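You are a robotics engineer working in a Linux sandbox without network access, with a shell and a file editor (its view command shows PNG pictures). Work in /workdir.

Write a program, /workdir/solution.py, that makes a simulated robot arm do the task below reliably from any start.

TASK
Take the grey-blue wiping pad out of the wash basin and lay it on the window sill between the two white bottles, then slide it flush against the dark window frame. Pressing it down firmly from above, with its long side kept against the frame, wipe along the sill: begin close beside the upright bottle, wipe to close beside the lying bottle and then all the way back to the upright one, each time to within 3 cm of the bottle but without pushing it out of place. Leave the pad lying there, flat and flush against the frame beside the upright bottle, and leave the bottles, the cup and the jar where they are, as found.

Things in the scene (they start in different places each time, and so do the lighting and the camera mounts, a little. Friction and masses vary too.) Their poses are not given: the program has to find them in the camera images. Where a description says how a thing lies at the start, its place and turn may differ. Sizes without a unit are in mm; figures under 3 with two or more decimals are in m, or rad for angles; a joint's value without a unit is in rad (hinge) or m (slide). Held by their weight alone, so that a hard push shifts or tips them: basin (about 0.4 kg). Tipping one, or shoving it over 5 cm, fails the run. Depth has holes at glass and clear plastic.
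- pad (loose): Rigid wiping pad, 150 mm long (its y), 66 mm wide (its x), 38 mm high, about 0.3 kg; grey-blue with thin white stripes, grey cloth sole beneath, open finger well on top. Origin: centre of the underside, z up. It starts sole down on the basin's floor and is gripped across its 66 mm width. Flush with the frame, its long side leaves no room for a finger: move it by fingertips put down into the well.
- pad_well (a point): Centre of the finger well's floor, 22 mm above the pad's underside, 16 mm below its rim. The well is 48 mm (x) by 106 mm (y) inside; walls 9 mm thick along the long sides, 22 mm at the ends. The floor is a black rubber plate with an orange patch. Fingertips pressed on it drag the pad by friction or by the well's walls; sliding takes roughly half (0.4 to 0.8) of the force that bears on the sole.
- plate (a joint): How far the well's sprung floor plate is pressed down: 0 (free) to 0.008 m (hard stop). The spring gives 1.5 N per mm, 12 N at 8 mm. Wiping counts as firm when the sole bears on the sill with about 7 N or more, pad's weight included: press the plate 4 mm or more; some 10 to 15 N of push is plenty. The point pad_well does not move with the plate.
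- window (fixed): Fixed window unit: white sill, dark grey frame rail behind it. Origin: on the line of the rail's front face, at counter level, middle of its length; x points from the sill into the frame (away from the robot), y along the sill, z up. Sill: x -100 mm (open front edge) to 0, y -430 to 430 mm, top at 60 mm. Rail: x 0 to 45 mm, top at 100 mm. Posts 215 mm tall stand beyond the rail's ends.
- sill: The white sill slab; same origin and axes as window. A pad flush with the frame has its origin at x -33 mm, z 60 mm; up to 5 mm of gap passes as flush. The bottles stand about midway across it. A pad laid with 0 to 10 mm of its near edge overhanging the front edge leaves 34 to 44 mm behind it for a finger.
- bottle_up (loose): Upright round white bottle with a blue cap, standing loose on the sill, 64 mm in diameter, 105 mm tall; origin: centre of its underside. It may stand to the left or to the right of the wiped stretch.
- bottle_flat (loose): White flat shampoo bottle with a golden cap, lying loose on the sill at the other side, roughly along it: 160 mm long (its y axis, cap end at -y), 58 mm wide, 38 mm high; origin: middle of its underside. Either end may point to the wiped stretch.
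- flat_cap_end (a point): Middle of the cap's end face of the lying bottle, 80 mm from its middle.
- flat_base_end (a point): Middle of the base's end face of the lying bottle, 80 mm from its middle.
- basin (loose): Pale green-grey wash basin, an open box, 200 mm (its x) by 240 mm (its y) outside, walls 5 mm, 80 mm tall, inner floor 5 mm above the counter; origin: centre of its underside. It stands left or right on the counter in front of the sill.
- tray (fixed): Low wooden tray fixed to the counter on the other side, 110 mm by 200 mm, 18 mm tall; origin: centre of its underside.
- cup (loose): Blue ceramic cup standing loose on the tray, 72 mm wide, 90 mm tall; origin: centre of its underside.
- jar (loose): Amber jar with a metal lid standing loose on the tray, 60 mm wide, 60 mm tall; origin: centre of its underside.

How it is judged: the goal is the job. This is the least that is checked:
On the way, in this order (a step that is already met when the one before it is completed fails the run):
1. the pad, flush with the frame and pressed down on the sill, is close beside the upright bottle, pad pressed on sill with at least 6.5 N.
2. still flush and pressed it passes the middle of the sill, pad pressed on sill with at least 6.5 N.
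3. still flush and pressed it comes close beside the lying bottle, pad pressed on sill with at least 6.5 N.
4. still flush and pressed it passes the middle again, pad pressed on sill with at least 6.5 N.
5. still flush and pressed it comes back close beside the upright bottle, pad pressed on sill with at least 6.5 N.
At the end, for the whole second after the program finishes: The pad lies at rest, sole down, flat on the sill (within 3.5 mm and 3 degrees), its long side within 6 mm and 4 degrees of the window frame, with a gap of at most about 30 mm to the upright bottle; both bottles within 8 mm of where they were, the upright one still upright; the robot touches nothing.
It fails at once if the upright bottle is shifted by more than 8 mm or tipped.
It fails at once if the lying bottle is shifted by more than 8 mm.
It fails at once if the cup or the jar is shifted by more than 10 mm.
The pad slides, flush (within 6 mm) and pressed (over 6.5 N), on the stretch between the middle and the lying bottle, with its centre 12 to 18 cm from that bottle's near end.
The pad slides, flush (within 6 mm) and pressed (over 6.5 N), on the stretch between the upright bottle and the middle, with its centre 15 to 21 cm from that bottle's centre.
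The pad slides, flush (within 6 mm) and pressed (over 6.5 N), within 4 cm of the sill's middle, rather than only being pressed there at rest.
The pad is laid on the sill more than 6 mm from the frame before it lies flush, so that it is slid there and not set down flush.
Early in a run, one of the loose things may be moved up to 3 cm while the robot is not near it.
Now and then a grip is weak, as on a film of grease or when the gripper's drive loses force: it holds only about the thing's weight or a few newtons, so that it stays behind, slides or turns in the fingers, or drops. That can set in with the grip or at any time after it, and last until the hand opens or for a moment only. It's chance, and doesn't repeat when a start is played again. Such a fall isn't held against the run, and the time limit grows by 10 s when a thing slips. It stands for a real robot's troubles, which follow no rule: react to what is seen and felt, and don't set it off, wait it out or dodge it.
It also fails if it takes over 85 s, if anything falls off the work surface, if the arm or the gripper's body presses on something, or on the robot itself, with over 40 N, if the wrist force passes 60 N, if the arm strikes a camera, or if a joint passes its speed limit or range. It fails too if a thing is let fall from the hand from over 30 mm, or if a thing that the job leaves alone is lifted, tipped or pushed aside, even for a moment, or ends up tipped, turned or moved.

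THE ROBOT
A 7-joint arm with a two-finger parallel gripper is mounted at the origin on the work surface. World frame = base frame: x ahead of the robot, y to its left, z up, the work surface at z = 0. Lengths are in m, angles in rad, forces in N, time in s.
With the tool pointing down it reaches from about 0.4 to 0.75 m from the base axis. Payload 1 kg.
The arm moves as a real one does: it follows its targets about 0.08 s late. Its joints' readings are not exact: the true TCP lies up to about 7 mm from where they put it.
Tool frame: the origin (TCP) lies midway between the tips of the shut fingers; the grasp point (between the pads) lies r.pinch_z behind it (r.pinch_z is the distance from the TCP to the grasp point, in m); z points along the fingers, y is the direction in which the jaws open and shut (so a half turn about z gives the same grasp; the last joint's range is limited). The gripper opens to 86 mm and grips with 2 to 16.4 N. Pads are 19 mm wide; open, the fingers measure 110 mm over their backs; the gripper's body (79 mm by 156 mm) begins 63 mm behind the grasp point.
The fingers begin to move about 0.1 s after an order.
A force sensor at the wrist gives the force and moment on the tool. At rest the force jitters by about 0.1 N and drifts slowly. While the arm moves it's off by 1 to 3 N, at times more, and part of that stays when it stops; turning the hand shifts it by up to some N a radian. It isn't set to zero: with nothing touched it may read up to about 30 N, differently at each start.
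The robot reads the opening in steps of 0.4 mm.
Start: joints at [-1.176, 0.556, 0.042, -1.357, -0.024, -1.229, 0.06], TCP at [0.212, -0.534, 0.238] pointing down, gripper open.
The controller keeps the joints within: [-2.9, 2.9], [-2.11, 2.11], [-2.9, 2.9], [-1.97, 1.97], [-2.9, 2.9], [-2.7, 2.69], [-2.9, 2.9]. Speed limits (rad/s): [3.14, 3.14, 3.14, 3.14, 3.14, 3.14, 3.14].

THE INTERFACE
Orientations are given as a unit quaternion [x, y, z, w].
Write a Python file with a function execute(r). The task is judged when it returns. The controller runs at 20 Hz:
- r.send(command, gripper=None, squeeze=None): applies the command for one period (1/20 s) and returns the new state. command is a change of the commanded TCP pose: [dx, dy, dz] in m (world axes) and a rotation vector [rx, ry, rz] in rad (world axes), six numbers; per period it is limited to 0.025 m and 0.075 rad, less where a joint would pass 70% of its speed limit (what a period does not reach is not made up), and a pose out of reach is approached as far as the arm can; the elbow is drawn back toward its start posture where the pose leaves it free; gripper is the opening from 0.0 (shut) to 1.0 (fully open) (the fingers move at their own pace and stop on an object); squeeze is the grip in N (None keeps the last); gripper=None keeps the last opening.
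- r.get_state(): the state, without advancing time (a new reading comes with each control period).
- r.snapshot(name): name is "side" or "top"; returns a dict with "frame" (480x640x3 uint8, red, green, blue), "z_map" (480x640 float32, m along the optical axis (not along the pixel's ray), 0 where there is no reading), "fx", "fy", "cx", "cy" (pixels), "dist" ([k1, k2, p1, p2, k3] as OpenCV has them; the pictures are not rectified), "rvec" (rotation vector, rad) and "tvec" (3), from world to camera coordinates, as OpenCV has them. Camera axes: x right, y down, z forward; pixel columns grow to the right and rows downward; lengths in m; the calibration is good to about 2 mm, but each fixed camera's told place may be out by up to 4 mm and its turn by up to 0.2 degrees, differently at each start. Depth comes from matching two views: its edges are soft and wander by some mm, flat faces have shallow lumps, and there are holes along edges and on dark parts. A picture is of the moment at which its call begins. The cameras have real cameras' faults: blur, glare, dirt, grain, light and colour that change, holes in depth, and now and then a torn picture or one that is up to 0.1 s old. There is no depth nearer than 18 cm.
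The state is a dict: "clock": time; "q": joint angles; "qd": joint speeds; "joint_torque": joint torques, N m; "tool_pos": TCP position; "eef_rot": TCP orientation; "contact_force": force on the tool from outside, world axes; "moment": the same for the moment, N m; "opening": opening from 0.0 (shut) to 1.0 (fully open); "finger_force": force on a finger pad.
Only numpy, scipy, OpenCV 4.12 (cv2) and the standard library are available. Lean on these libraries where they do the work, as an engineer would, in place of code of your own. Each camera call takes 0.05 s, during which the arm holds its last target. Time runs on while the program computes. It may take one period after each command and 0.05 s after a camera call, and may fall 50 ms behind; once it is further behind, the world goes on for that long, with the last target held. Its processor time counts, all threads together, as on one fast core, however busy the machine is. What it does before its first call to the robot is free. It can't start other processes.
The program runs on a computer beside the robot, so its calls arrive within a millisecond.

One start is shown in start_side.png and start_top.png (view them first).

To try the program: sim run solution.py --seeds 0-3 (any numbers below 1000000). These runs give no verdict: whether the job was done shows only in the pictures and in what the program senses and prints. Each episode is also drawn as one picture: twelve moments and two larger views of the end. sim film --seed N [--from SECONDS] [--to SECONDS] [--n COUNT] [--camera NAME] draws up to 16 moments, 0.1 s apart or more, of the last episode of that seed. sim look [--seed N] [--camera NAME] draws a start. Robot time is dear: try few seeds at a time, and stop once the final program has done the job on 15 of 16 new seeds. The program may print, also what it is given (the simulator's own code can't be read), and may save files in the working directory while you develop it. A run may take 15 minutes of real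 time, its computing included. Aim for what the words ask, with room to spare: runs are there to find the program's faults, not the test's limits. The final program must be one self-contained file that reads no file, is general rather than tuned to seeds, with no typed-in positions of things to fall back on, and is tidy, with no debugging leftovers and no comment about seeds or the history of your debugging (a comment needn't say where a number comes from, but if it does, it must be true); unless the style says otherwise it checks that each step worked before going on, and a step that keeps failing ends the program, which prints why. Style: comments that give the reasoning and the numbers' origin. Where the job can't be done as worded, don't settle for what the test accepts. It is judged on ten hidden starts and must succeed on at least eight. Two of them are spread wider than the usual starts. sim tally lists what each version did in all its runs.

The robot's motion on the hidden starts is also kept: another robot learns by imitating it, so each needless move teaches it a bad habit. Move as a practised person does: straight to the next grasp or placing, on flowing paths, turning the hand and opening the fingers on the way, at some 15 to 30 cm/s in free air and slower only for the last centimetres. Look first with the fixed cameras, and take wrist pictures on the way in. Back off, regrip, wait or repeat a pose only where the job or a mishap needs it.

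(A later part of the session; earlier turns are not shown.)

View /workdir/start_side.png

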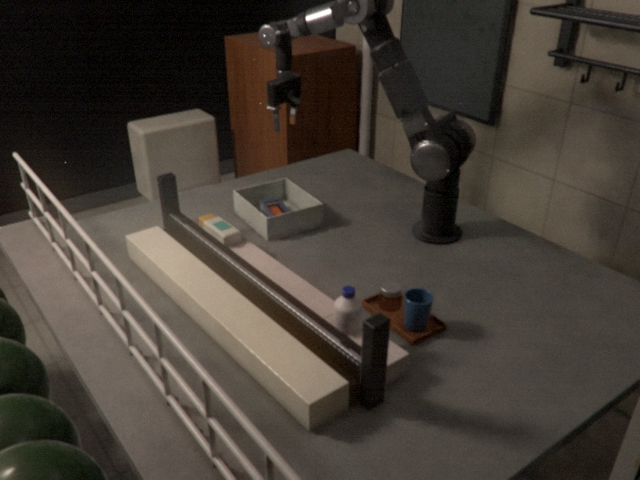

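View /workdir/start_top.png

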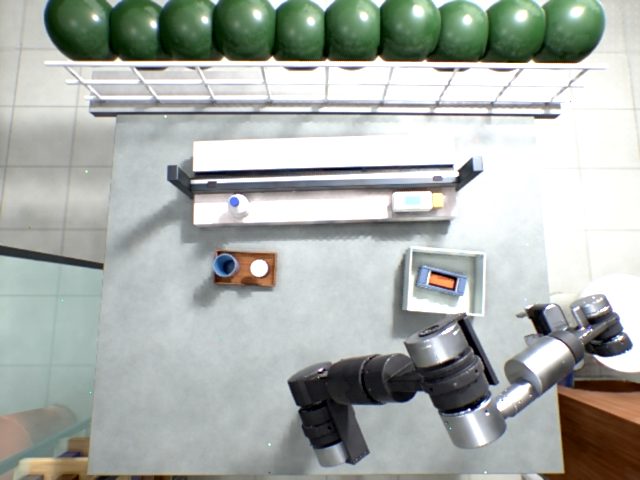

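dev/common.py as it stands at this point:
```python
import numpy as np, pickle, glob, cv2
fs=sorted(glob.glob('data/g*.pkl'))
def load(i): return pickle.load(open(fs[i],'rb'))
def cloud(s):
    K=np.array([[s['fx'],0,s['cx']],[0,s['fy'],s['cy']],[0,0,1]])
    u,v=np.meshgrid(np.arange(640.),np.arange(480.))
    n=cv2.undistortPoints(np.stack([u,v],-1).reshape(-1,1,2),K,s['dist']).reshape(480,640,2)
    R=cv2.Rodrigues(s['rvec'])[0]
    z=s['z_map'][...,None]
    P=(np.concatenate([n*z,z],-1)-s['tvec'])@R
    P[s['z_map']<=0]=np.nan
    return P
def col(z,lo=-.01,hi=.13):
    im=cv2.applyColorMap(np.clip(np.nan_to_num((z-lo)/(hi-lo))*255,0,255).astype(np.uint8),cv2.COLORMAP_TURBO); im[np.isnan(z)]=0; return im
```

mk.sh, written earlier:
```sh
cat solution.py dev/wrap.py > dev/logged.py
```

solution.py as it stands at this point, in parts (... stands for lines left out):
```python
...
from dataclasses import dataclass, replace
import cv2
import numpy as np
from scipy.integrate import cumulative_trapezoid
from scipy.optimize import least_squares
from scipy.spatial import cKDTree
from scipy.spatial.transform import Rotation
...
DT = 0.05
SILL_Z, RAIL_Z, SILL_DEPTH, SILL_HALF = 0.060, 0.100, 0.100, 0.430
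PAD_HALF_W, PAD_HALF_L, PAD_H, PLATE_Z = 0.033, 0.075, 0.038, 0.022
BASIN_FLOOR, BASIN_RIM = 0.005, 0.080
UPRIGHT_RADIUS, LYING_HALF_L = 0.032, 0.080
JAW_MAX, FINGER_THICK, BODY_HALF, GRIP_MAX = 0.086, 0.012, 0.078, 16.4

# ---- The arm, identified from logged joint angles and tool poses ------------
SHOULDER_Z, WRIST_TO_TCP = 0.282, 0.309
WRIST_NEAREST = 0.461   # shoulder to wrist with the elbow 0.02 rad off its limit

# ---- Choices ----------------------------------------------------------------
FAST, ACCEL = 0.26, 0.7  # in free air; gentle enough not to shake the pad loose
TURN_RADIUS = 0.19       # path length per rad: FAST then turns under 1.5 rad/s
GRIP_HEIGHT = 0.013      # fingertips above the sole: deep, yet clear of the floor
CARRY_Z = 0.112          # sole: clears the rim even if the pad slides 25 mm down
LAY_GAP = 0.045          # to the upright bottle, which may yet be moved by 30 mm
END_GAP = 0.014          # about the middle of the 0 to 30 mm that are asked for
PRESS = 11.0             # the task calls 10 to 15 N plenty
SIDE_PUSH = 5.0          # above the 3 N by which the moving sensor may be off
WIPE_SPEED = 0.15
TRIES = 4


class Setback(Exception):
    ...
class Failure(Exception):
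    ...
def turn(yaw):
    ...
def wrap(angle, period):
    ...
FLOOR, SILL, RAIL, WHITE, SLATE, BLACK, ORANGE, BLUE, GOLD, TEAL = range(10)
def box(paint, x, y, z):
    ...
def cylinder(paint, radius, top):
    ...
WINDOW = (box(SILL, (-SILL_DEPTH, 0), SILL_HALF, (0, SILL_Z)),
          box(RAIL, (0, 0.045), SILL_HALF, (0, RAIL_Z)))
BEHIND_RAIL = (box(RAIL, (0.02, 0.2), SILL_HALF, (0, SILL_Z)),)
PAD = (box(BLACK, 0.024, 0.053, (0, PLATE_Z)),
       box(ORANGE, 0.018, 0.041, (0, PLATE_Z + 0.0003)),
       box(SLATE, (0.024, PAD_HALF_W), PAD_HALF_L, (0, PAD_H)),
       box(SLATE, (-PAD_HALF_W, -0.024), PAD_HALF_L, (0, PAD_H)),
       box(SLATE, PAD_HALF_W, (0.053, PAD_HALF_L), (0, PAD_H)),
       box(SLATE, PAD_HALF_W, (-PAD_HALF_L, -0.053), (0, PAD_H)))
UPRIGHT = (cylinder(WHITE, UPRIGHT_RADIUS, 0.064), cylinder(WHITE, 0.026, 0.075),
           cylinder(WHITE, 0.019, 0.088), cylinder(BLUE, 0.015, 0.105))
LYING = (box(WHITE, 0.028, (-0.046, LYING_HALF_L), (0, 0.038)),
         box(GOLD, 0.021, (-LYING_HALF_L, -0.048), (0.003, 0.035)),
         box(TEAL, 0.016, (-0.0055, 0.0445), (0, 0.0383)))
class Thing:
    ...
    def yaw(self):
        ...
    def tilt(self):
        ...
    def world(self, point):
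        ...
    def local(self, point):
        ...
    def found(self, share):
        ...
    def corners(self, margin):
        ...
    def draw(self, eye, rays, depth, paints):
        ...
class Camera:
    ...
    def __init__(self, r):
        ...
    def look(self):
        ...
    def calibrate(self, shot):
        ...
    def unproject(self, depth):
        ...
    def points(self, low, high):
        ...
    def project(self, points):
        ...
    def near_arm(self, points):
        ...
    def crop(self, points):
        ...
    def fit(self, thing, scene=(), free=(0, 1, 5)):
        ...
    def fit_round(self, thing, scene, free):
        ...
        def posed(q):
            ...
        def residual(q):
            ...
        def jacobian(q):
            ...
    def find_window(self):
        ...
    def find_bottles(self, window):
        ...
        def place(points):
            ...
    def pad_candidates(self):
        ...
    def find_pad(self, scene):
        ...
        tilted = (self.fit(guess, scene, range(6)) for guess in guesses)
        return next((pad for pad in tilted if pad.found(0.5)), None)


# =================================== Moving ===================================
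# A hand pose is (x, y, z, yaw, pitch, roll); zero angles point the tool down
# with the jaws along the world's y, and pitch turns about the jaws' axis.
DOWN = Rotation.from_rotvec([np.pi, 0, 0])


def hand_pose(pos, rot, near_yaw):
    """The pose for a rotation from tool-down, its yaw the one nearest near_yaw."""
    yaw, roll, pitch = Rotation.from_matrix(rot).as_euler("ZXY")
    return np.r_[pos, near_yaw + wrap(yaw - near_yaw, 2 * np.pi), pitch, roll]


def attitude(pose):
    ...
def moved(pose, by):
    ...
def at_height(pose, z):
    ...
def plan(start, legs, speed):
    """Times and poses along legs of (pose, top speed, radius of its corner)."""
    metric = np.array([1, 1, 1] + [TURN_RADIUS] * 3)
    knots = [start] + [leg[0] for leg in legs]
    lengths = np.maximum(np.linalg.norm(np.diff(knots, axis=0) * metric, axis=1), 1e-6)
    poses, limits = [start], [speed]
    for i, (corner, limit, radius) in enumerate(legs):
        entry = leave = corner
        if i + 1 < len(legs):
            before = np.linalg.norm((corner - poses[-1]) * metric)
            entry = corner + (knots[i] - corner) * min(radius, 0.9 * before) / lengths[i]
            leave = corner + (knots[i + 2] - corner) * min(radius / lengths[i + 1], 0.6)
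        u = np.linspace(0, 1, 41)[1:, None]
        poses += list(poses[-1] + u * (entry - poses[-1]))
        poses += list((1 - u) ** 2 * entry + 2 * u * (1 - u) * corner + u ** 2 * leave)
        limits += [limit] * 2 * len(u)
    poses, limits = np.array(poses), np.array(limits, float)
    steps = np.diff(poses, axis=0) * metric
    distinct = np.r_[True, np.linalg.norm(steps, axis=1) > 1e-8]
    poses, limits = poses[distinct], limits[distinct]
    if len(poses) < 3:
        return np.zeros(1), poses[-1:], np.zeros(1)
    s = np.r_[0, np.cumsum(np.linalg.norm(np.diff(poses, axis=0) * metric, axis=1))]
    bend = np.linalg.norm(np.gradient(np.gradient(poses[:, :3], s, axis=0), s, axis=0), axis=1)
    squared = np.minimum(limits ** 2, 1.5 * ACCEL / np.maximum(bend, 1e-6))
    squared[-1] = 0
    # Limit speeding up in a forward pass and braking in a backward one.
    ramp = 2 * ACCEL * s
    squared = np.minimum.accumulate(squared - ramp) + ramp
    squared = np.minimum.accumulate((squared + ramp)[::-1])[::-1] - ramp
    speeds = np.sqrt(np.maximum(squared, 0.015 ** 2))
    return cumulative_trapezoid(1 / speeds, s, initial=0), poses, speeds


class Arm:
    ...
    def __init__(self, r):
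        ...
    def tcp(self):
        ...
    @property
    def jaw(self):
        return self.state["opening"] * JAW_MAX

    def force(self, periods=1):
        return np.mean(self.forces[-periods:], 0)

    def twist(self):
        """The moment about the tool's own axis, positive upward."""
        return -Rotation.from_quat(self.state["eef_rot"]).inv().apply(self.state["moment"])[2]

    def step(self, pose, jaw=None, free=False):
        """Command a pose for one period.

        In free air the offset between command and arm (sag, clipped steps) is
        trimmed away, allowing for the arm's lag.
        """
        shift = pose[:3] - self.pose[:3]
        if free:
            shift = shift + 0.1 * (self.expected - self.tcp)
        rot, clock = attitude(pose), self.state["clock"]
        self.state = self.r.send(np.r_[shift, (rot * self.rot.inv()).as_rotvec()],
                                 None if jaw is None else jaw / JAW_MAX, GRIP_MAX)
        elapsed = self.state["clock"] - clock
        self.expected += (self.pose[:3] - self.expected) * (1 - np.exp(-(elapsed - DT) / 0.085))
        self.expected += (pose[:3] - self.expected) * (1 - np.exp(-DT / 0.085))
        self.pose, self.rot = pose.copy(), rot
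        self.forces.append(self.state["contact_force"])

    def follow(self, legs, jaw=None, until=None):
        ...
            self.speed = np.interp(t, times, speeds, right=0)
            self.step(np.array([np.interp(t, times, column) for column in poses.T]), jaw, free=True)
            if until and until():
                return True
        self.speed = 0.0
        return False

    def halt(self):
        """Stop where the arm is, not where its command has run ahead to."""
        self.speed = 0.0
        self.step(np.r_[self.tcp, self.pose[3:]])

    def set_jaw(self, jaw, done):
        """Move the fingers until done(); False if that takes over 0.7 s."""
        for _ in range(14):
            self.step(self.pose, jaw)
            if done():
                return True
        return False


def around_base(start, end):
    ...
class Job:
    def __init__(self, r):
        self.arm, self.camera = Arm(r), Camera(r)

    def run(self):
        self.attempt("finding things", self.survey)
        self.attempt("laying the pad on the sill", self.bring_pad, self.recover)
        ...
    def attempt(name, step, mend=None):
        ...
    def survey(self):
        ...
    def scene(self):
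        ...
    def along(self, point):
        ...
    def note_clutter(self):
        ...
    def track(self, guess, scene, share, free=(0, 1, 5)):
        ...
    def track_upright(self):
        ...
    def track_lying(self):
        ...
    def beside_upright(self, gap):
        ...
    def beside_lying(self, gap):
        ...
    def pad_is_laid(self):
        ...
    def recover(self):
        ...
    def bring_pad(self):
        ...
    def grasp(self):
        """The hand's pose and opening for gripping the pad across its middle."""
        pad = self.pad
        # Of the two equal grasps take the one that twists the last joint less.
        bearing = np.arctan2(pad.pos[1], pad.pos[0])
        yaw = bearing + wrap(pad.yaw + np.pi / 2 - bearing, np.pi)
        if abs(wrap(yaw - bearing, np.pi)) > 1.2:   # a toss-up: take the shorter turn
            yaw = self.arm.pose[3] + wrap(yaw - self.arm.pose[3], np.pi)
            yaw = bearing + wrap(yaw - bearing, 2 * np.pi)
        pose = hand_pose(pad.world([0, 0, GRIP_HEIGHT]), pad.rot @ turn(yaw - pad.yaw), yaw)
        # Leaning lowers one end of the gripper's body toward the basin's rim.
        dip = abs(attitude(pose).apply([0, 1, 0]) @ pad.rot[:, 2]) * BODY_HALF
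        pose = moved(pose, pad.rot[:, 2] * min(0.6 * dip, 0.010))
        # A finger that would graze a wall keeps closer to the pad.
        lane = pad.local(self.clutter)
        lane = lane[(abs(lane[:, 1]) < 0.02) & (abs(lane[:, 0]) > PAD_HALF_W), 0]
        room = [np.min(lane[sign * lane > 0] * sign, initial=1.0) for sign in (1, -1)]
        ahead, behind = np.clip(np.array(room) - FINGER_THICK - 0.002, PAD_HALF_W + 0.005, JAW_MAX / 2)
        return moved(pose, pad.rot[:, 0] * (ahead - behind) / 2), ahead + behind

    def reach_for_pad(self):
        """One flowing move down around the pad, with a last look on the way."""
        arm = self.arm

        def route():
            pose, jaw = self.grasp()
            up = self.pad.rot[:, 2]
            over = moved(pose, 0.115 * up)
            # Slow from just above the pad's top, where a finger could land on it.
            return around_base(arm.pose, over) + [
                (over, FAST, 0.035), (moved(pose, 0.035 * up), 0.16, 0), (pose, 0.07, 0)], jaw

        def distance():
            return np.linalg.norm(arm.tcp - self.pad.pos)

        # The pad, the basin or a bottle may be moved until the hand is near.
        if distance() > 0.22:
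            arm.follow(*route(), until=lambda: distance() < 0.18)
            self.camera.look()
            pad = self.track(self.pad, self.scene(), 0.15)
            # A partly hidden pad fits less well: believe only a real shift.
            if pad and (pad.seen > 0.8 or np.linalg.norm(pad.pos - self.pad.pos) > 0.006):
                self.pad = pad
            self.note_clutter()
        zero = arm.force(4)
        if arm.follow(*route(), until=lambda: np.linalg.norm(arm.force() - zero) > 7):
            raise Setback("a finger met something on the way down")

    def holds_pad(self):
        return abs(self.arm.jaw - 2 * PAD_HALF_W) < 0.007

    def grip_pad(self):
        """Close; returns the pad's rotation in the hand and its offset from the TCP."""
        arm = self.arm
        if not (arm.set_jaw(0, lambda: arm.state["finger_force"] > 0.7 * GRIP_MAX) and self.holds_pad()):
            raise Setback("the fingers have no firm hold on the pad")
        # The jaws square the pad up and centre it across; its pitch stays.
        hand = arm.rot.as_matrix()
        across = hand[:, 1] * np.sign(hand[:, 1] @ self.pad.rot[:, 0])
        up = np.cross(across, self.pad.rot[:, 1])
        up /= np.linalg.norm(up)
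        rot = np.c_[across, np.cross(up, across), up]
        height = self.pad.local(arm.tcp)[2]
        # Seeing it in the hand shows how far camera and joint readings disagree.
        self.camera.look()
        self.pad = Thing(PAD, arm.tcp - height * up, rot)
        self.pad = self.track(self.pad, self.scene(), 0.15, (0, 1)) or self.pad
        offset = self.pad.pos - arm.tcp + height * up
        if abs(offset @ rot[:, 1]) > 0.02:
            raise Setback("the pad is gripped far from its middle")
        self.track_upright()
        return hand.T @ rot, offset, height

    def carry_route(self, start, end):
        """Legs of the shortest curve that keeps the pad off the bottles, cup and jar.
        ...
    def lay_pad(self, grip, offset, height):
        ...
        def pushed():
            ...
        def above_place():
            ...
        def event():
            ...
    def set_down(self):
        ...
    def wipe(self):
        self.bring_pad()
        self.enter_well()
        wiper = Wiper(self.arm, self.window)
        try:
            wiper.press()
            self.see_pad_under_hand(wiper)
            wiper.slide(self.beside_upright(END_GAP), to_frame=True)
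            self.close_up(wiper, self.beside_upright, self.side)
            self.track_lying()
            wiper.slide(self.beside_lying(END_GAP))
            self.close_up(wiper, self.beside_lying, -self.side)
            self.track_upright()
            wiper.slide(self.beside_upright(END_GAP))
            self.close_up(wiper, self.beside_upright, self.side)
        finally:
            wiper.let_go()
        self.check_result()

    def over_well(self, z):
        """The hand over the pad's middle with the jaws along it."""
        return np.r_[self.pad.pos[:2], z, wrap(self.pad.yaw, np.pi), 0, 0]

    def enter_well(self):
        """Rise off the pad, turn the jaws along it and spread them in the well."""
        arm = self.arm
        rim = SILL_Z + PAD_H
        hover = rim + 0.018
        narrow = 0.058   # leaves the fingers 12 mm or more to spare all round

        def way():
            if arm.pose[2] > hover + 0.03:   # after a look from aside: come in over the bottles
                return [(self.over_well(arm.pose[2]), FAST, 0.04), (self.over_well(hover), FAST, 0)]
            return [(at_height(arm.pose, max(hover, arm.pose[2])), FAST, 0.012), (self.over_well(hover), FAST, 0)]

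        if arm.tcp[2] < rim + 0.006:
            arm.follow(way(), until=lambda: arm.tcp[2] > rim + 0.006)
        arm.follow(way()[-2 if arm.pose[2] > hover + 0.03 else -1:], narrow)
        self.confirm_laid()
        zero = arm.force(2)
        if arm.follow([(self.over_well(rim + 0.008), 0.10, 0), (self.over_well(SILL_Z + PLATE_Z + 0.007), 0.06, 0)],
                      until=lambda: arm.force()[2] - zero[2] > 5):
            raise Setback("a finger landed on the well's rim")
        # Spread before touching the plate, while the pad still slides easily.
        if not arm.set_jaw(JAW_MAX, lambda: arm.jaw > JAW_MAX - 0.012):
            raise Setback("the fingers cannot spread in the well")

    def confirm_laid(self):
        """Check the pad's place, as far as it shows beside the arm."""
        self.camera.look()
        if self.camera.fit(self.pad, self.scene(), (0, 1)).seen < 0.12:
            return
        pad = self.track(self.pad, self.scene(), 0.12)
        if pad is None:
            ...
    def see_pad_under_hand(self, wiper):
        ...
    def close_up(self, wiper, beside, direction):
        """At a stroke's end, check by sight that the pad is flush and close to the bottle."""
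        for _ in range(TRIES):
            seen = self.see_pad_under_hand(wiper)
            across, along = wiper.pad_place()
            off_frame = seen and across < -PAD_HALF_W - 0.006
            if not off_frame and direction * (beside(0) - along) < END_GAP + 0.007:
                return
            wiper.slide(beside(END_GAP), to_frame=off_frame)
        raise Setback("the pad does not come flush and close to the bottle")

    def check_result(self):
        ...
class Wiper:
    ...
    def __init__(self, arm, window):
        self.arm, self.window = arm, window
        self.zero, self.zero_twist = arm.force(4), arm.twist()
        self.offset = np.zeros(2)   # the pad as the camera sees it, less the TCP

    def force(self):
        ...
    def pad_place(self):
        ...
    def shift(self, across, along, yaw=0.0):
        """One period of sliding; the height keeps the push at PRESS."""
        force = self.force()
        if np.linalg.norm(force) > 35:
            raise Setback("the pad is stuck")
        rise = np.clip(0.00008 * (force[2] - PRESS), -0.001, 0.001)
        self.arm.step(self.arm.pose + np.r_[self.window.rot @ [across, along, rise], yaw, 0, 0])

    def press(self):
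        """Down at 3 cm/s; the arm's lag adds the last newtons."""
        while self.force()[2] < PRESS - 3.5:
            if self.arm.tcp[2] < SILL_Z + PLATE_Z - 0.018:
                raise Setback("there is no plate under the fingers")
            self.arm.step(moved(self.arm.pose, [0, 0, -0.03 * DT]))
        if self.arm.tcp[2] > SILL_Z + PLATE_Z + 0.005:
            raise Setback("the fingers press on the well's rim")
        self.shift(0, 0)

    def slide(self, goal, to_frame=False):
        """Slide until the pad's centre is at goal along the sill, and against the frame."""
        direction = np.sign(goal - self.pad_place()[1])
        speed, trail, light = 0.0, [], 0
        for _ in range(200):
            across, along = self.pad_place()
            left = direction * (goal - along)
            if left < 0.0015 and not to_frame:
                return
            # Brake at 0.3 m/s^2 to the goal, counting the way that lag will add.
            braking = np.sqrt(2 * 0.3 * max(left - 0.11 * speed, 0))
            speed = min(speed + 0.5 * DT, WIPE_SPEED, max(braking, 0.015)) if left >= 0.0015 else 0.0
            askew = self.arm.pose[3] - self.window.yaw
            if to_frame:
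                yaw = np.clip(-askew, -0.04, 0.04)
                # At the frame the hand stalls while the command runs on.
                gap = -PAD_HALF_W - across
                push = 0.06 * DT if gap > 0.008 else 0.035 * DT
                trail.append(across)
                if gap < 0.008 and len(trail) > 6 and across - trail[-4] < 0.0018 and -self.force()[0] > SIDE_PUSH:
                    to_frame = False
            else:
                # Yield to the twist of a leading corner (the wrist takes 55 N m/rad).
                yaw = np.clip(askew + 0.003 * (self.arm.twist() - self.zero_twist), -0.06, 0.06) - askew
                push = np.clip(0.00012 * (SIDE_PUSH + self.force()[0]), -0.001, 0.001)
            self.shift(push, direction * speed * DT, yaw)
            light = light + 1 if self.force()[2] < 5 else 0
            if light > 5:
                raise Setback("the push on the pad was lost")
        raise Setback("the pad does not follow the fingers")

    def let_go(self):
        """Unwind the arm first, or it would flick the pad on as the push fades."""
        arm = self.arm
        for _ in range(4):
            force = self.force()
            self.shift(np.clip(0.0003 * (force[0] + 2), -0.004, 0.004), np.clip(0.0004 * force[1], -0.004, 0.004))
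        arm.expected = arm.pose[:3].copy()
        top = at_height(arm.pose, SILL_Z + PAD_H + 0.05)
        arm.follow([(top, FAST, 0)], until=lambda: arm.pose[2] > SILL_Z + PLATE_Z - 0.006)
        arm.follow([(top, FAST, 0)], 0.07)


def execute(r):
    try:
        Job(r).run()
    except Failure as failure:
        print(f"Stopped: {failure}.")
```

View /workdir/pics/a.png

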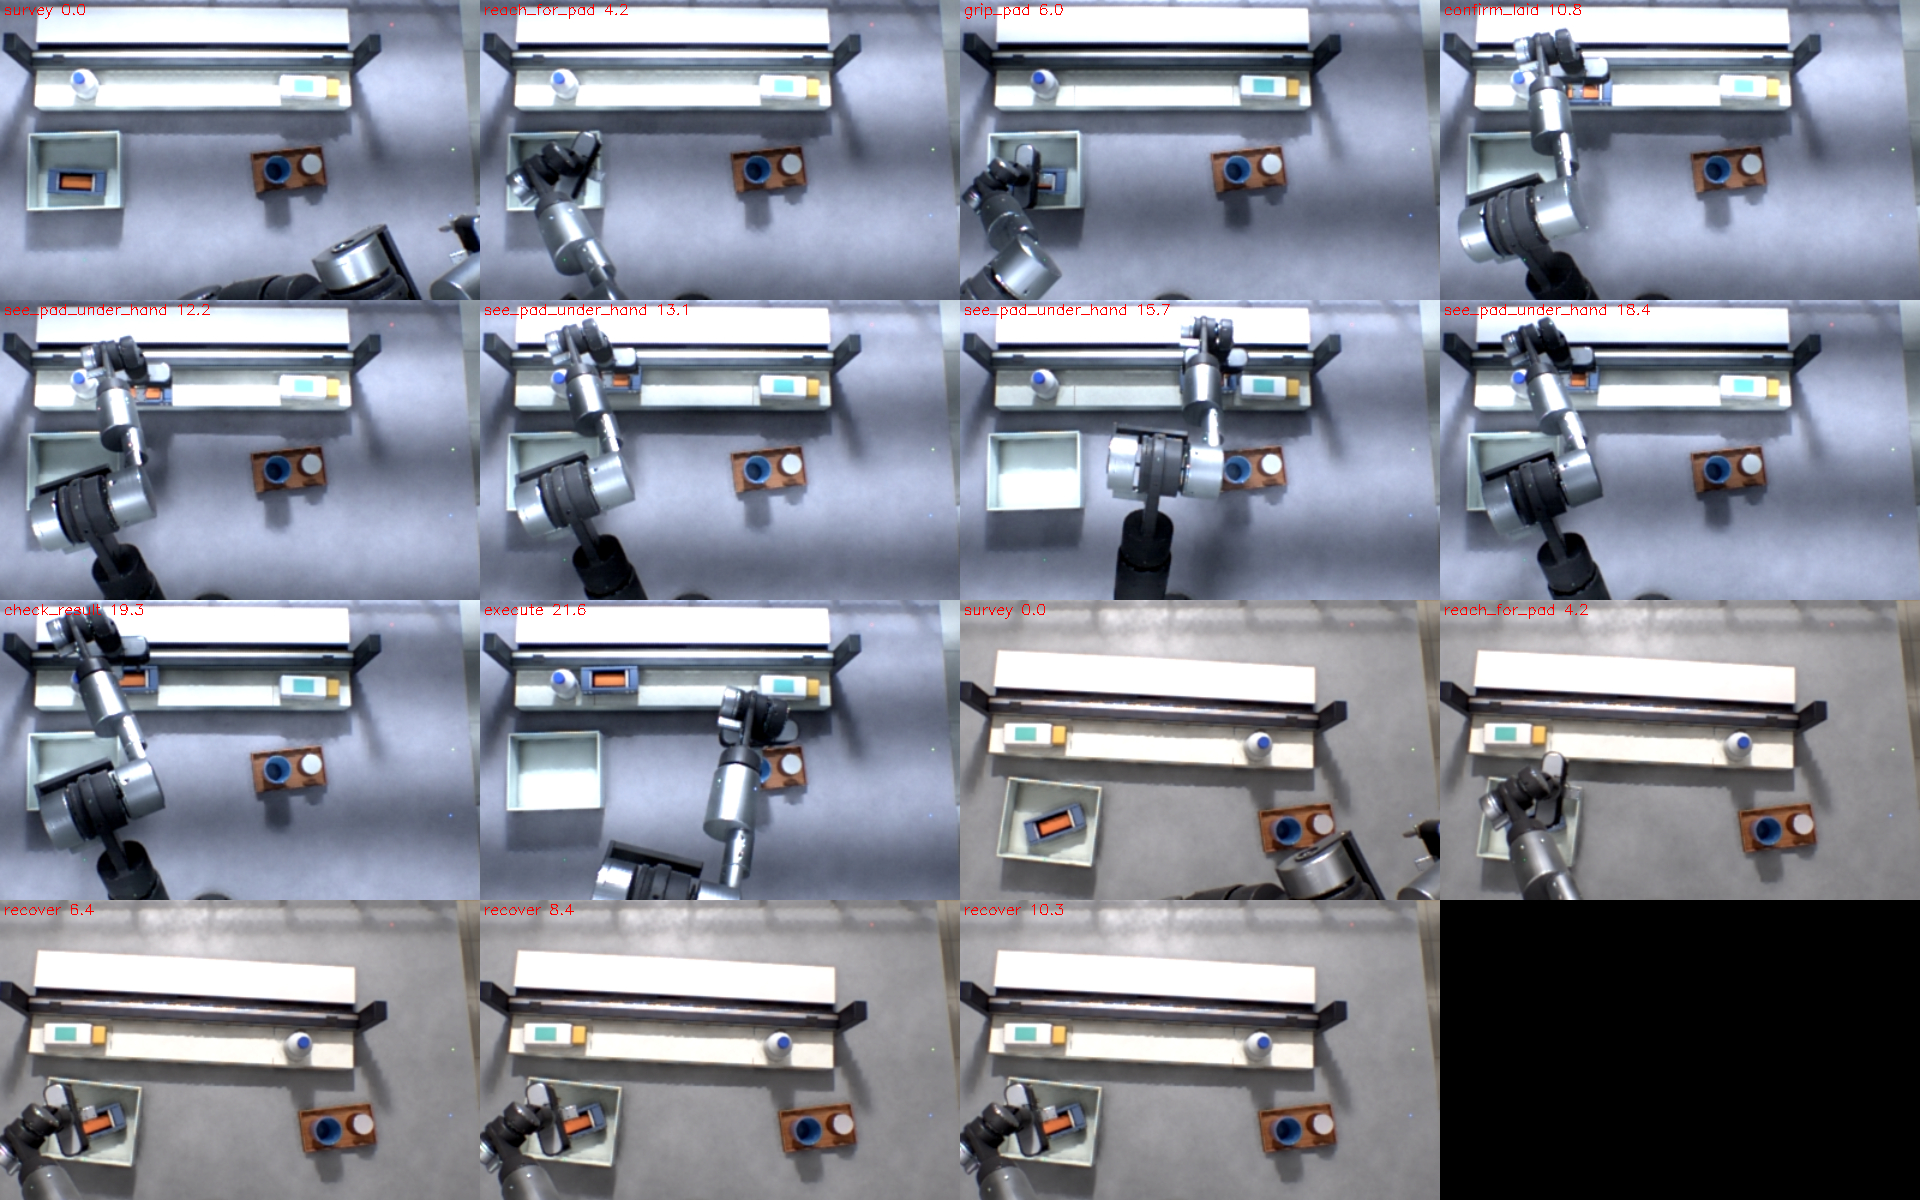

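```bash
cd /workdir; cat > dev/t3.py <<'E'
from common import *
import sys,time; sys.path.insert(0,'.')
from solution import *
np.set_printoptions(linewidth=250,precision=1,suppress=True)
class R:
    def snapshot(s,n): return s.shot
items=[]
for f in sorted(glob.glob('data/run*.pkl')):
    log,shots,wp,wr=pickle.load(open(f,'rb')); items+=[(t,s,x) for t,s,x in shots if t in('grip_pad','recover','confirm_laid')][:2]
    if '7813' in f:
        for i,(t,c,g,s) in enumerate(log):
            if 5.4<s['clock']<5.7:
                z=log[i-6][3]; Rm=Rotation.from_quat(s['eef_rot']).as_matrix(); F=(s['contact_force']-z['contact_force'])@Rm; M=(s['moment']-z['moment'])@Rm
                print(F,M*1000,(M-np.cross([0,0,.185],F))*1000,Rm[:,1])
    else:
        for i,(t,c,g,s) in enumerate(log):
            if t=='slide' and i%6==0:
                Rm=Rotation.from_quat(s['eef_rot']).as_matrix(); print('%.1f %.2f %.2f'%(s['clock'],s['moment'][2],-(s['moment']@Rm)[2]),end=' | ')
        print()
log,shots=pickle.load(open('data/exp.pkl','rb')); items+=[(n,s,t) for n,s,t,_ in shots if n in('above','lifted','turned','mid')]
for d in range(4): x=load(d); items.append(('start',x['s'],x['top'][0]))
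ims=[]
for t,s,x in items:
    r=R(); r.shot=x; c=Camera(r); c.look(); Rm=Rotation.from_quat(s['eef_rot']).as_matrix()
    P=s['tool_pos']+np.array([[.02,.078,-.166],[-.02,.078,-.166],[-.02,-.078,-.166],[.02,-.078,-.166]])@Rm.T
    uv=c.project(P); o=(uv.mean(0)-40).astype(int)
    im=cv2.resize(cv2.copyMakeBorder(x['frame'],0,80,0,80,0)[o[1]:o[1]+80,o[0]:o[0]+80,::-1],None,fx=6,fy=6,interpolation=cv2.INTER_CUBIC)
    cv2.polylines(im,[((uv-o+.5)*6).astype(np.int32)],True,(0,0,255)); ims.append(im)
cv2.imwrite('pics/a.png',np.vstack([np.hstack(ims[i:i+4]) for i in range(0,12,4)]))
E
python3 dev/t3.py
```

View /workdir/pics/a.png

```text
[-0.4 -0.7 -0.9] [ 11.3 -14.6  -7.3] [-119.1   67.1   -7.3] [ 0.9  0.3 -0.1]
[ 0.4 -0.3 -1.8] [-5.5  4.6 -5.1] [-66.9 -69.7  -5.1] [ 0.9  0.3 -0.1]
[  1.1  -3.  -27.3] [1751.8   72.8  -36.2] [1192.7 -139.4  -36.2] [ 0.9  0.3 -0.1]
[  0.4  -5.8 -39.5] [2754.    66.1   -7.9] [1678.5   -6.2   -7.9] [ 0.9  0.3 -0.1]
[  0.6  -5.7 -31.1] [2507.7   34.4  -12.9] [1450.1  -78.6  -12.9] [ 0.9  0.3 -0.1]
[ -0.9  -4.9 -20.4] [1835.     1.   -17.3] [919.4 173.4 -17.3] [ 0.9  0.3 -0.1]
12.5 0.08 0.08 | 12.8 0.07 0.08 | 13.1 0.32 0.34 | 13.5 -0.16 -0.16 | 13.8 0.02 0.02 | 14.1 0.08 0.08 | 14.4 0.09 0.09 | 14.7 0.09 0.10 | 15.0 0.11 0.11 | 15.3 0.11 0.11 | 15.6 0.13 0.13 | 15.9 0.10 0.11 | 16.2 0.33 0.34 | 16.5 0.30 0.31 | 16.8 0.27 0.27 | 17.1 0.27 0.27 | 17.4 0.30 0.31 | 17.7 0.32 0.33 | 18.0 0.30 0.31 | 18.3 0.29 0.30 |
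```

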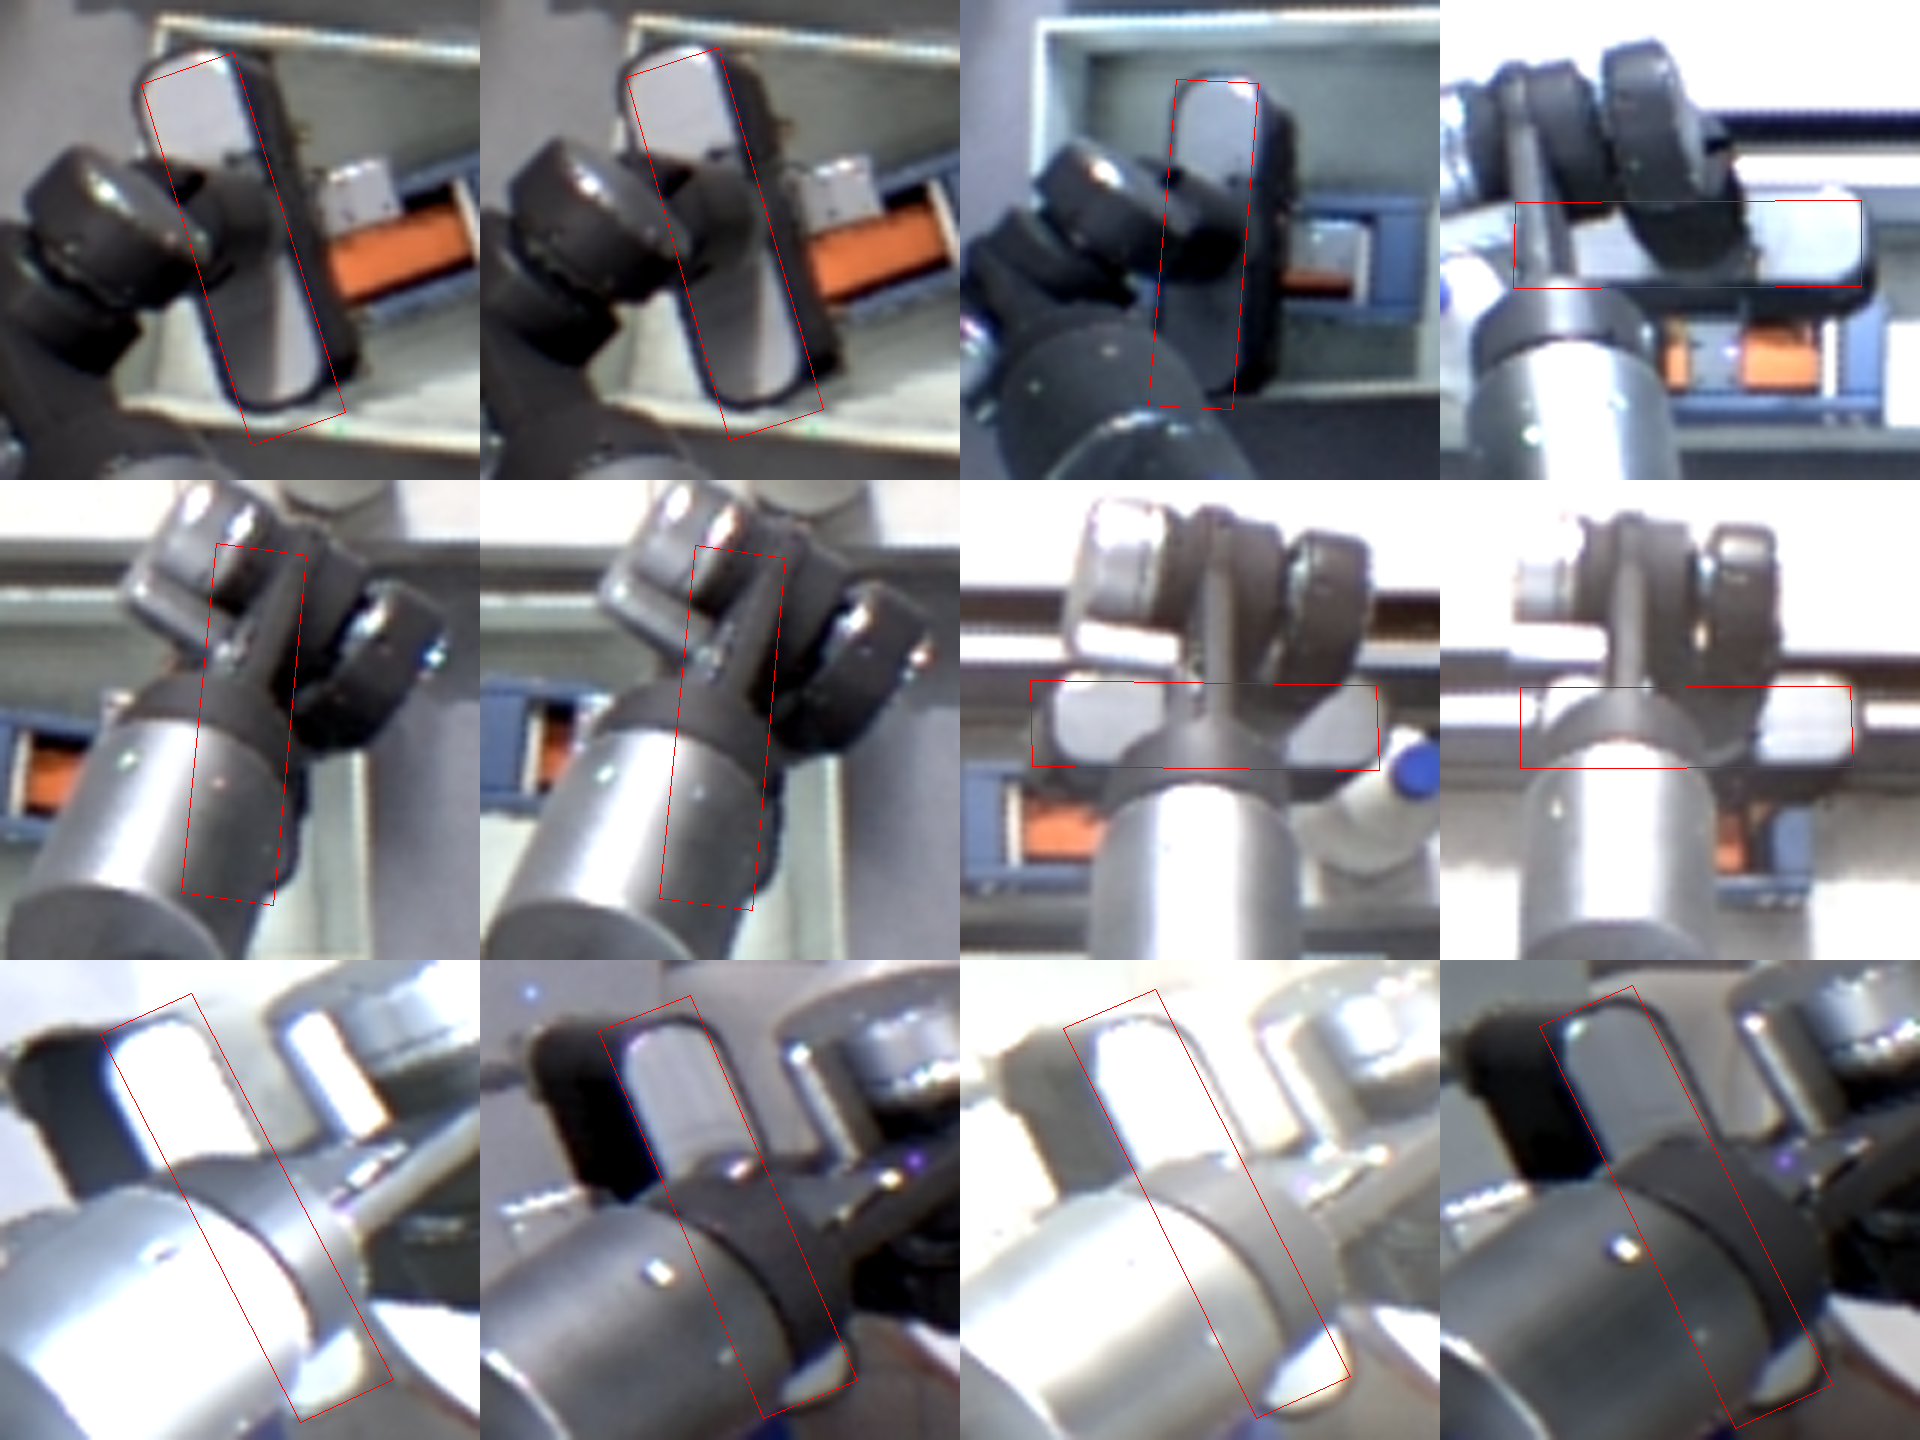

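```bash
cd /workdir; cat > dev/ed.py <<'E'
s=open('/workdir/solution.py').read()
def rep(a,b):
    global s
    assert s.count(a)==1,a
    s=s.replace(a,b)
def between(a,b,new):
    global s
    i=s.index(a); j=s.index(b,i); s=s[:i]+new+s[j:]
def save(): open('/workdir/solution.py','w').write(s)
E
cd dev; python3 - <<'E'
from ed import *
rep("FAST, ACCEL = 0.26, 0.7","FAST, ACCEL = 0.28, 0.8")
rep("TURN_RADIUS = 0.19 ","TURN_RADIUS = 0.20 ")
rep("END_GAP = 0.014          # about the middle","END_GAP = 0.015          # the middle")
rep("PRESS = 11.0","PRESS = 12.0")
rep('''WRIST_NEAREST = 0.461''','''SENSOR_TO_TCP = 0.185   # from the ratio of moment to force at the fingertips
WRIST_NEAREST = 0.461''')
rep("identified from logged joint angles and tool poses ------------","identified from its own readings -----------------------------")
between("    def twist(self)","    def step(self",'''    def lever(self, before):
        """Where along the jaws' axis the tool has been touched since state before."""
        to_tool = Rotation.from_quat(self.state["eef_rot"]).inv()
        force = to_tool.apply(self.state["contact_force"] - before["contact_force"])
        moment = to_tool.apply(self.state["moment"] - before["moment"])
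        return (moment[0] + SENSOR_TO_TCP * force[1]) / min(force[2], -1.0)

''')
between("    def halt(self)","    def set_jaw",'''    def halt(self, back_off=0.0):
        """Stop where the arm is, not where its command has run ahead to."""
        self.speed = 0.0
        self.step(np.r_[self.tcp + [0, 0, back_off], self.pose[3:]])

''')
rep('''        self.arm, self.camera = Arm(r), Camera(r)
''','''        self.arm, self.camera = Arm(r), Camera(r)
        # Where the camera would see the TCP less where the joints put it. Their
        # errors can add up to a centimetre; it is learnt by touch and sight.
        self.hand_error = np.zeros(3)
''')
rep("hand_pose(pad.world([0, 0, GRIP_HEIGHT]), pad.rot","hand_pose(pad.world([0, 0, GRIP_HEIGHT]) - self.hand_error, pad.rot")
between("    def reach_for_pad","    def holds_pad",'''    def reach_for_pad(self):
        """One flowing move down around the pad, with a last look on the way."""
        arm = self.arm

        def way(start_height):
            pose, jaw = self.grasp()
            up = self.pad.rot[:, 2]
            top = PAD_H - self.pad.local(pose[:3])[2]
            # Slow at the height of the pad's top, where a finger could land on it.
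            legs = [(moved(pose, (top + 0.008) * up), 0.17, 0), (moved(pose, (top - 0.008) * up), 0.045, 0),
                    (pose, 0.08, 0)]
            if start_height:
                over = moved(pose, start_height * up)
                legs = around_base(arm.pose, over) + [(over, FAST, 0.3 * start_height)] + legs
            return legs, jaw

        def height():
            return self.pad.local(arm.tcp)[2]

        # The pad or the basin may be moved until the hand is near, so look once
        # more as the hand curves down, when one end shows beside the wrist.
        arm.follow(*way(0.125), until=lambda: np.linalg.norm(arm.tcp - self.pad.pos) < 0.125)
        self.camera.look()
        pad = self.track(self.pad, self.scene(), 0.15)
        # A partly hidden pad fits less well: believe only a real shift.
        shifted = pad is not None and np.linalg.norm(pad.pos - self.pad.pos) > 0.007
        if shifted:
            self.pad = pad
        self.note_clutter()
        start_height = height() - GRIP_HEIGHT - 0.01 if shifted else 0
        for _ in range(TRIES):
            before = arm.state
            if not arm.follow(*way(start_height),
                              until=lambda: np.linalg.norm(arm.force() - before["contact_force"]) > 6):
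                return
            # The moment tells which finger has landed. On the pad, the hand must
            # go that finger's way; higher up it is a wall, so the other way.
            lever, on_pad = arm.lever(before), height() < PAD_H + 0.012
            finger = np.sign(lever) * (arm.rot * DOWN).apply([0, 1, 0])
            arm.halt(0.006)
            if not 0.02 < abs(lever) < 0.065:
                break
            print("A finger landed on", "the pad; stepping aside." if on_pad else "a wall; stepping aside.")
            sidestep = np.r_[finger[:2], 0] * (0.008 if on_pad else -0.005)
            self.hand_error = self.hand_error - sidestep
            arm.follow([(moved(arm.pose, sidestep), 0.06, 0)])
            start_height = 0
        raise Setback("the hand met something on the way down")

''')
rep('''        for _ in range(TRIES):
            before = arm.state
            if not arm.follow(*way(start_height),''','''        for _ in range(TRIES):
            before = arm.state
            if not arm.follow(*way(start_height),''')
rep('''            if start_height:
                over =''','''            legs = [leg for leg in legs if start_height or leg[0][2] < arm.pose[2]]
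            if start_height:
                over =''')
between("        if not (arm.set_jaw(0,","        # The jaws square",'''        for _ in range(2):
            if arm.set_jaw(0, lambda: arm.state["finger_force"] > 0.7 * GRIP_MAX) or not self.holds_pad():
                break
            print("The grip is weak; gripping again.")
            arm.set_jaw(0.080, lambda: arm.jaw > 0.076)
        if not self.holds_pad():
            raise Setback("the fingers have no hold on the pad")
''')
rep("self.pad = Thing(PAD, arm.tcp - height * up, rot)","self.pad = Thing(PAD, arm.tcp + self.hand_error - height * up, rot)")
rep('''        self.track_upright()
        return hand.T''','''        self.hand_error = np.r_[across[:2], 0] * (offset @ across)
        self.track_upright()
        return hand.T''')
rep("np.r_[self.pad.pos[:2], z, wrap","np.r_[(self.pad.pos - self.hand_error)[:2], z, wrap")
between("        def way():\n            if arm.pose[2] > hover","        # Spread before",'''        if arm.tcp[2] < rim + 0.006:
            arm.follow([(at_height(arm.pose, hover), FAST, 0.012), (self.over_well(hover), FAST, 0)],
                       until=lambda: arm.tcp[2] > rim + 0.006)
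        # From high up, after a setback, keep above the bottles until over the pad.
        legs = [(self.over_well(arm.pose[2]), FAST, 0.03)] if arm.pose[2] > hover + 0.01 else []
        arm.follow(legs + [(self.over_well(hover), FAST, 0)], narrow,
                   until=lambda: np.linalg.norm((arm.pose - self.over_well(hover)) * METRIC) < 0.04)
        self.confirm_laid()
        zero = arm.force(2)
        if arm.follow([(self.over_well(hover), FAST, 0.01), (self.over_well(rim + 0.006), 0.10, 0),
                       (self.over_well(SILL_Z + PLATE_Z + 0.006), 0.06, 0)], narrow,
                      until=lambda: arm.force()[2] - zero[2] > 5):
            raise Setback("a finger landed on the well's rim")
''')
rep("    metric = np.array([1, 1, 1] + [TURN_RADIUS] * 3)\n","")
import ed; ed.s=ed.s.replace("* metric","* METRIC")
rep('''DOWN = Rotation.from_rotvec([np.pi, 0, 0])
''','''DOWN = Rotation.from_rotvec([np.pi, 0, 0])
METRIC = np.array([1, 1, 1] + [TURN_RADIUS] * 3)
''')
rep("self.zero, self.zero_twist = arm.force(4), arm.twist()","self.zero = np.median(arm.forces[-8:], 0)")
rep('''            askew = self.arm.pose[3] - self.window.yaw
            if to_frame:
                yaw = np.clip(-askew, -0.04, 0.04)
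''','''            yaw = np.clip(self.window.yaw - self.arm.pose[3], -0.04, 0.04)
            if to_frame:
''')
between("                # Yield to the twist","                push = np.clip(0.00012","")
rep('"""Down at 3 cm/s;','"""Down at 4 cm/s;')
rep("PRESS - 3.5","PRESS - 5"); rep("-0.03 * DT","-0.04 * DT")
between("    def let_go","def execute",'''    def let_go(self):
        """Lift the fingers out without moving the pad.

        The arm is unwound along the sill first, or it would flick the pad on as
        the push fades. It keeps leaning on the frame until it is off the plate.
        """
        arm = self.arm
        for _ in range(6):
            drag = self.force()[1]
            if abs(drag) < 1.2:
                break
            self.shift(0, np.clip(0.0005 * drag, -0.004, 0.004))
        speed, top = 0.0, SILL_Z + PAD_H + 0.045
        while arm.pose[2] < top:
            on_plate = self.force()[2] > 1.5 and arm.tcp[2] < SILL_Z + PLATE_Z + 0.004
            braking = np.sqrt(2 * ACCEL * (top - arm.pose[2]))
            speed = min(speed + ACCEL * DT, 0.05 if on_plate else FAST, max(braking, 0.03))
            arm.step(moved(arm.pose, [0, 0, speed * DT]), None if on_plate else 0.07)


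''')
rep('''        if np.linalg.norm(force) > 35:
            raise Setback("the pad is stuck")
''','')
rep('''            light = light + 1''','''            if np.linalg.norm(self.force()) > 35:
                raise Setback("the pad is stuck")
            light = light + 1''')
save()
E
cd ..; sh dev/mk.sh; sim run dev/logged.py --seeds 21-24
```

```text
seed 21: ran (24.13 s, 0.23 s of it while the program computed)
  peaks (forces smoothed over 0.04 s; joint_speed as a share of its limit): {'wrist_N': 23.55, 'joint_speed': 0.37}
  printed:
    laying the pad on the sill: the hand met something on the way down
    A finger landed on the pad; stepping aside.
    Done: the pad lies -1 mm from the frame and 15 mm from the upright bottle.
    data/run_220901_10507.pkl t=21.2 pad0 [295.8 315.5]
    4.6 pad [-279.4  244.6] d[ 0.9 -0. ] 0.47/0.98 | 6.3 pad [-279.   244.8] d[1.3 0.1] 0.49/0.99 | 6.7 pad [-279.5  245. ] d[-0.5  0.2] 0.50/0.95 | 8.4 pad [-277.   243.7] d[4.5 0.1] 0.34/0.98 | 8.4 up [ -55.2 -275.9] d[-0.8  1. ] 1.00/0.93 | 14.3 pad [ -72.6 -132.4] d[ 5.8 -3.4] 0.09/0.81 | 15.3 pad [ -33.1 -153.7] d[2.5 2.1] 0.10/0.99 | 15.3 ly [-52.  305.9] d[ 0.1 -0.4] 1.00/0.94 | 17.7 pad [-33.6 139.2] d[2.1 3.9] 0.19/0.98 | 17.7 up [ -53.7 -277. ] d[ 1.4 -1.1] 0.97/0.96 | 20.2 pad [ -33.1 -157. ] d[-2.1 -2.9] 0.07/0.92 | 21.2 pad [ -32.2 -155.1] d[1.  1.9] 0.10/0.98
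    slide: press(2*ff) min 9.7 max 25.7 q4 min -1.957 q7 max 1.69
    CLEAR VIEW: frame gap -0.8 bottle gap 13.5 yaw -0.5 seen 0.98 match 0.98; up moved [-0.8 -0.9]; lying moved [-0.6  0.3] 0.67
seed 22: ran (20.87 s, 0.23 s of it while the program computed)
  peaks (forces smoothed over 0.04 s; joint_speed as a share of its limit): {'wrist_N': 24.12, 'joint_speed': 0.4}
  printed:
    Done: the pad lies -3 mm from the frame and 15 mm from the upright bottle.
    data/run_220901_10508.pkl t=17.4 pad0 [410.3 155.6]
    3.2 pad [-260.9  199.9] d[ 1.1 -0.8] 0.36/0.98 | 4.6 pad [-259.2  200.8] d[4.4 2.3] 0.33/0.97 | 4.6 up [ -50.8 -283.1] d[-0.4  0.6] 0.96/0.88 | 8.9 pad [ -65.2 -133. ] d[ 2.8 -1.8] 0.22/0.96 | 8.9 up [ -50.8 -283.1] d[0. 0.] 0.82/0.88 | 10.2 pad [ -65.1 -136.2] d[ 4.3 -4.4] 0.09/0.93 | 11.1 pad [ -29.8 -162.7] d[1.9 0.2] 0.09/0.99 | 11.1 ly [-53.3 314.8] d[0. 0.] 0.99/0.92 | 13.7 pad [-31.7 144.8] d[0.7 0.7] 0.17/0.97 | 13.7 up [ -50.8 -283.1] d[0. 0.] 0.98/0.94 | 16.3 pad [ -30.  -161.8] d[-1.5 -1.5] 0.08/1.00 | 17.4 pad [ -30.4 -161.3] d[-0.4  0.5] 0.08/0.96
    slide: press(2*ff) min 8.3 max 22.6 q4 min -1.938 q7 max 1.81
    CLEAR VIEW: frame gap -1.4 bottle gap 14.1 yaw 0.1 seen 0.98 match 0.99; up moved [0. 0.]; lying moved [-0.7 -0. ] 0.71
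seed 23: ran (19.52 s, 0.23 s of it while the program computed)
  peaks (forces smoothed over 0.04 s; joint_speed as a share of its limit): {'wrist_N': 21.14, 'joint_speed': 0.4}
  printed:
    Done: the pad lies -2 mm from the frame and 17 mm from the upright bottle.
    data/run_220901_10509.pkl t=16.2 pad0 [ 386.6 -214.6]
    2.3 pad [-255.9 -201. ] d[ 2.5 -0.8] 0.21/0.97 | 3.6 pad None | 3.6 up [-55.3 311.4] d[-0.  0.] 0.97/0.97 | 9.3 pad [-57.8 156.6] d[12.4 -3.2] 0.11/0.98 | 10.3 pad [-31.8 188.9] d[ 0.1 -1.2] 0.15/0.95 | 10.3 ly [ -51.5 -253. ] d[0.3 0.1] 0.99/0.95 | 12.7 pad None | 12.7 up [-55.5 311.2] d[-0.2 -0.2] 0.96/0.98 | 15.1 pad [-32.  187.6] d[-0.7 -0.5] 0.17/0.99 | 16.2 pad [-31.4 187.5] d[ 0.6 -0.2] 0.30/1.00
    slide: press(2*ff) min 8.7 max 18.6 q4 min -1.905 q7 max 1.92
    CLEAR VIEW: frame gap -0.3 bottle gap 16.8 yaw -0.8 seen 1.00 match 1.00; up moved [-0.6 -0.1]; lying moved [-1.   1.1] 0.67
seed 24: ran (19.28 s, 0.18 s of it while the program computed)
  peaks (forces smoothed over 0.04 s; joint_speed as a share of its limit): {'wrist_N': 22.84, 'joint_speed': 0.4}
  printed:
    Done: the pad lies -1 mm from the frame and 10 mm from the upright bottle.
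    data/run_220901_10510.pkl t=15.8 pad0 [ 333.2 -316.4]
    1.7 pad [-275.5 -397.8] d[-0.  0.] 0.40/0.98 | 3.0 pad None | 3.0 up [-49.6 282.1] d[-0.  -0.1] 0.96/0.91 | 8.1 pad [-64.9 135.3] d[3.1 5.2] 0.13/0.93 | 8.1 up None | 9.4 pad [-65.7 138.3] d[1.6 4.3] 0.16/0.90 | 10.2 pad [-33.6 162.7] d[0.1 0. ] 0.18/0.88 | 10.2 ly [ -53.7 -264.8] d[0. 0.] 1.00/0.95 | 12.4 pad [-31.6 -98.7] d[ 2.1 -5. ] 0.09/0.97 | 12.4 up [-49.5 282.1] d[ 0.1 -0. ] 0.96/0.93 | 14.7 pad [-32.2 167.2] d[-0.5  7.9] 0.15/0.75 | 15.8 pad [-31.7 164.8] d[ 0.5 -2.4] 0.33/0.97
    slide: press(2*ff) min 10.5 max 19.9 q4 min -1.914 q7 max 1.98
    CLEAR VIEW: frame gap 0.0 bottle gap 13.3 yaw -0.2 seen 0.99 match 0.97; up moved [-0.  0.]; lying moved [0. 0.] 0.00
seed 21 drawn, picture: /workdir/pics/film_19_21.png
seed 22 drawn, picture: /workdir/pics/film_19_22.png
seed 23 drawn, picture: /workdir/pics/film_19_23.png
seed 24 drawn, picture: /workdir/pics/film_19_24.png
4 run
```

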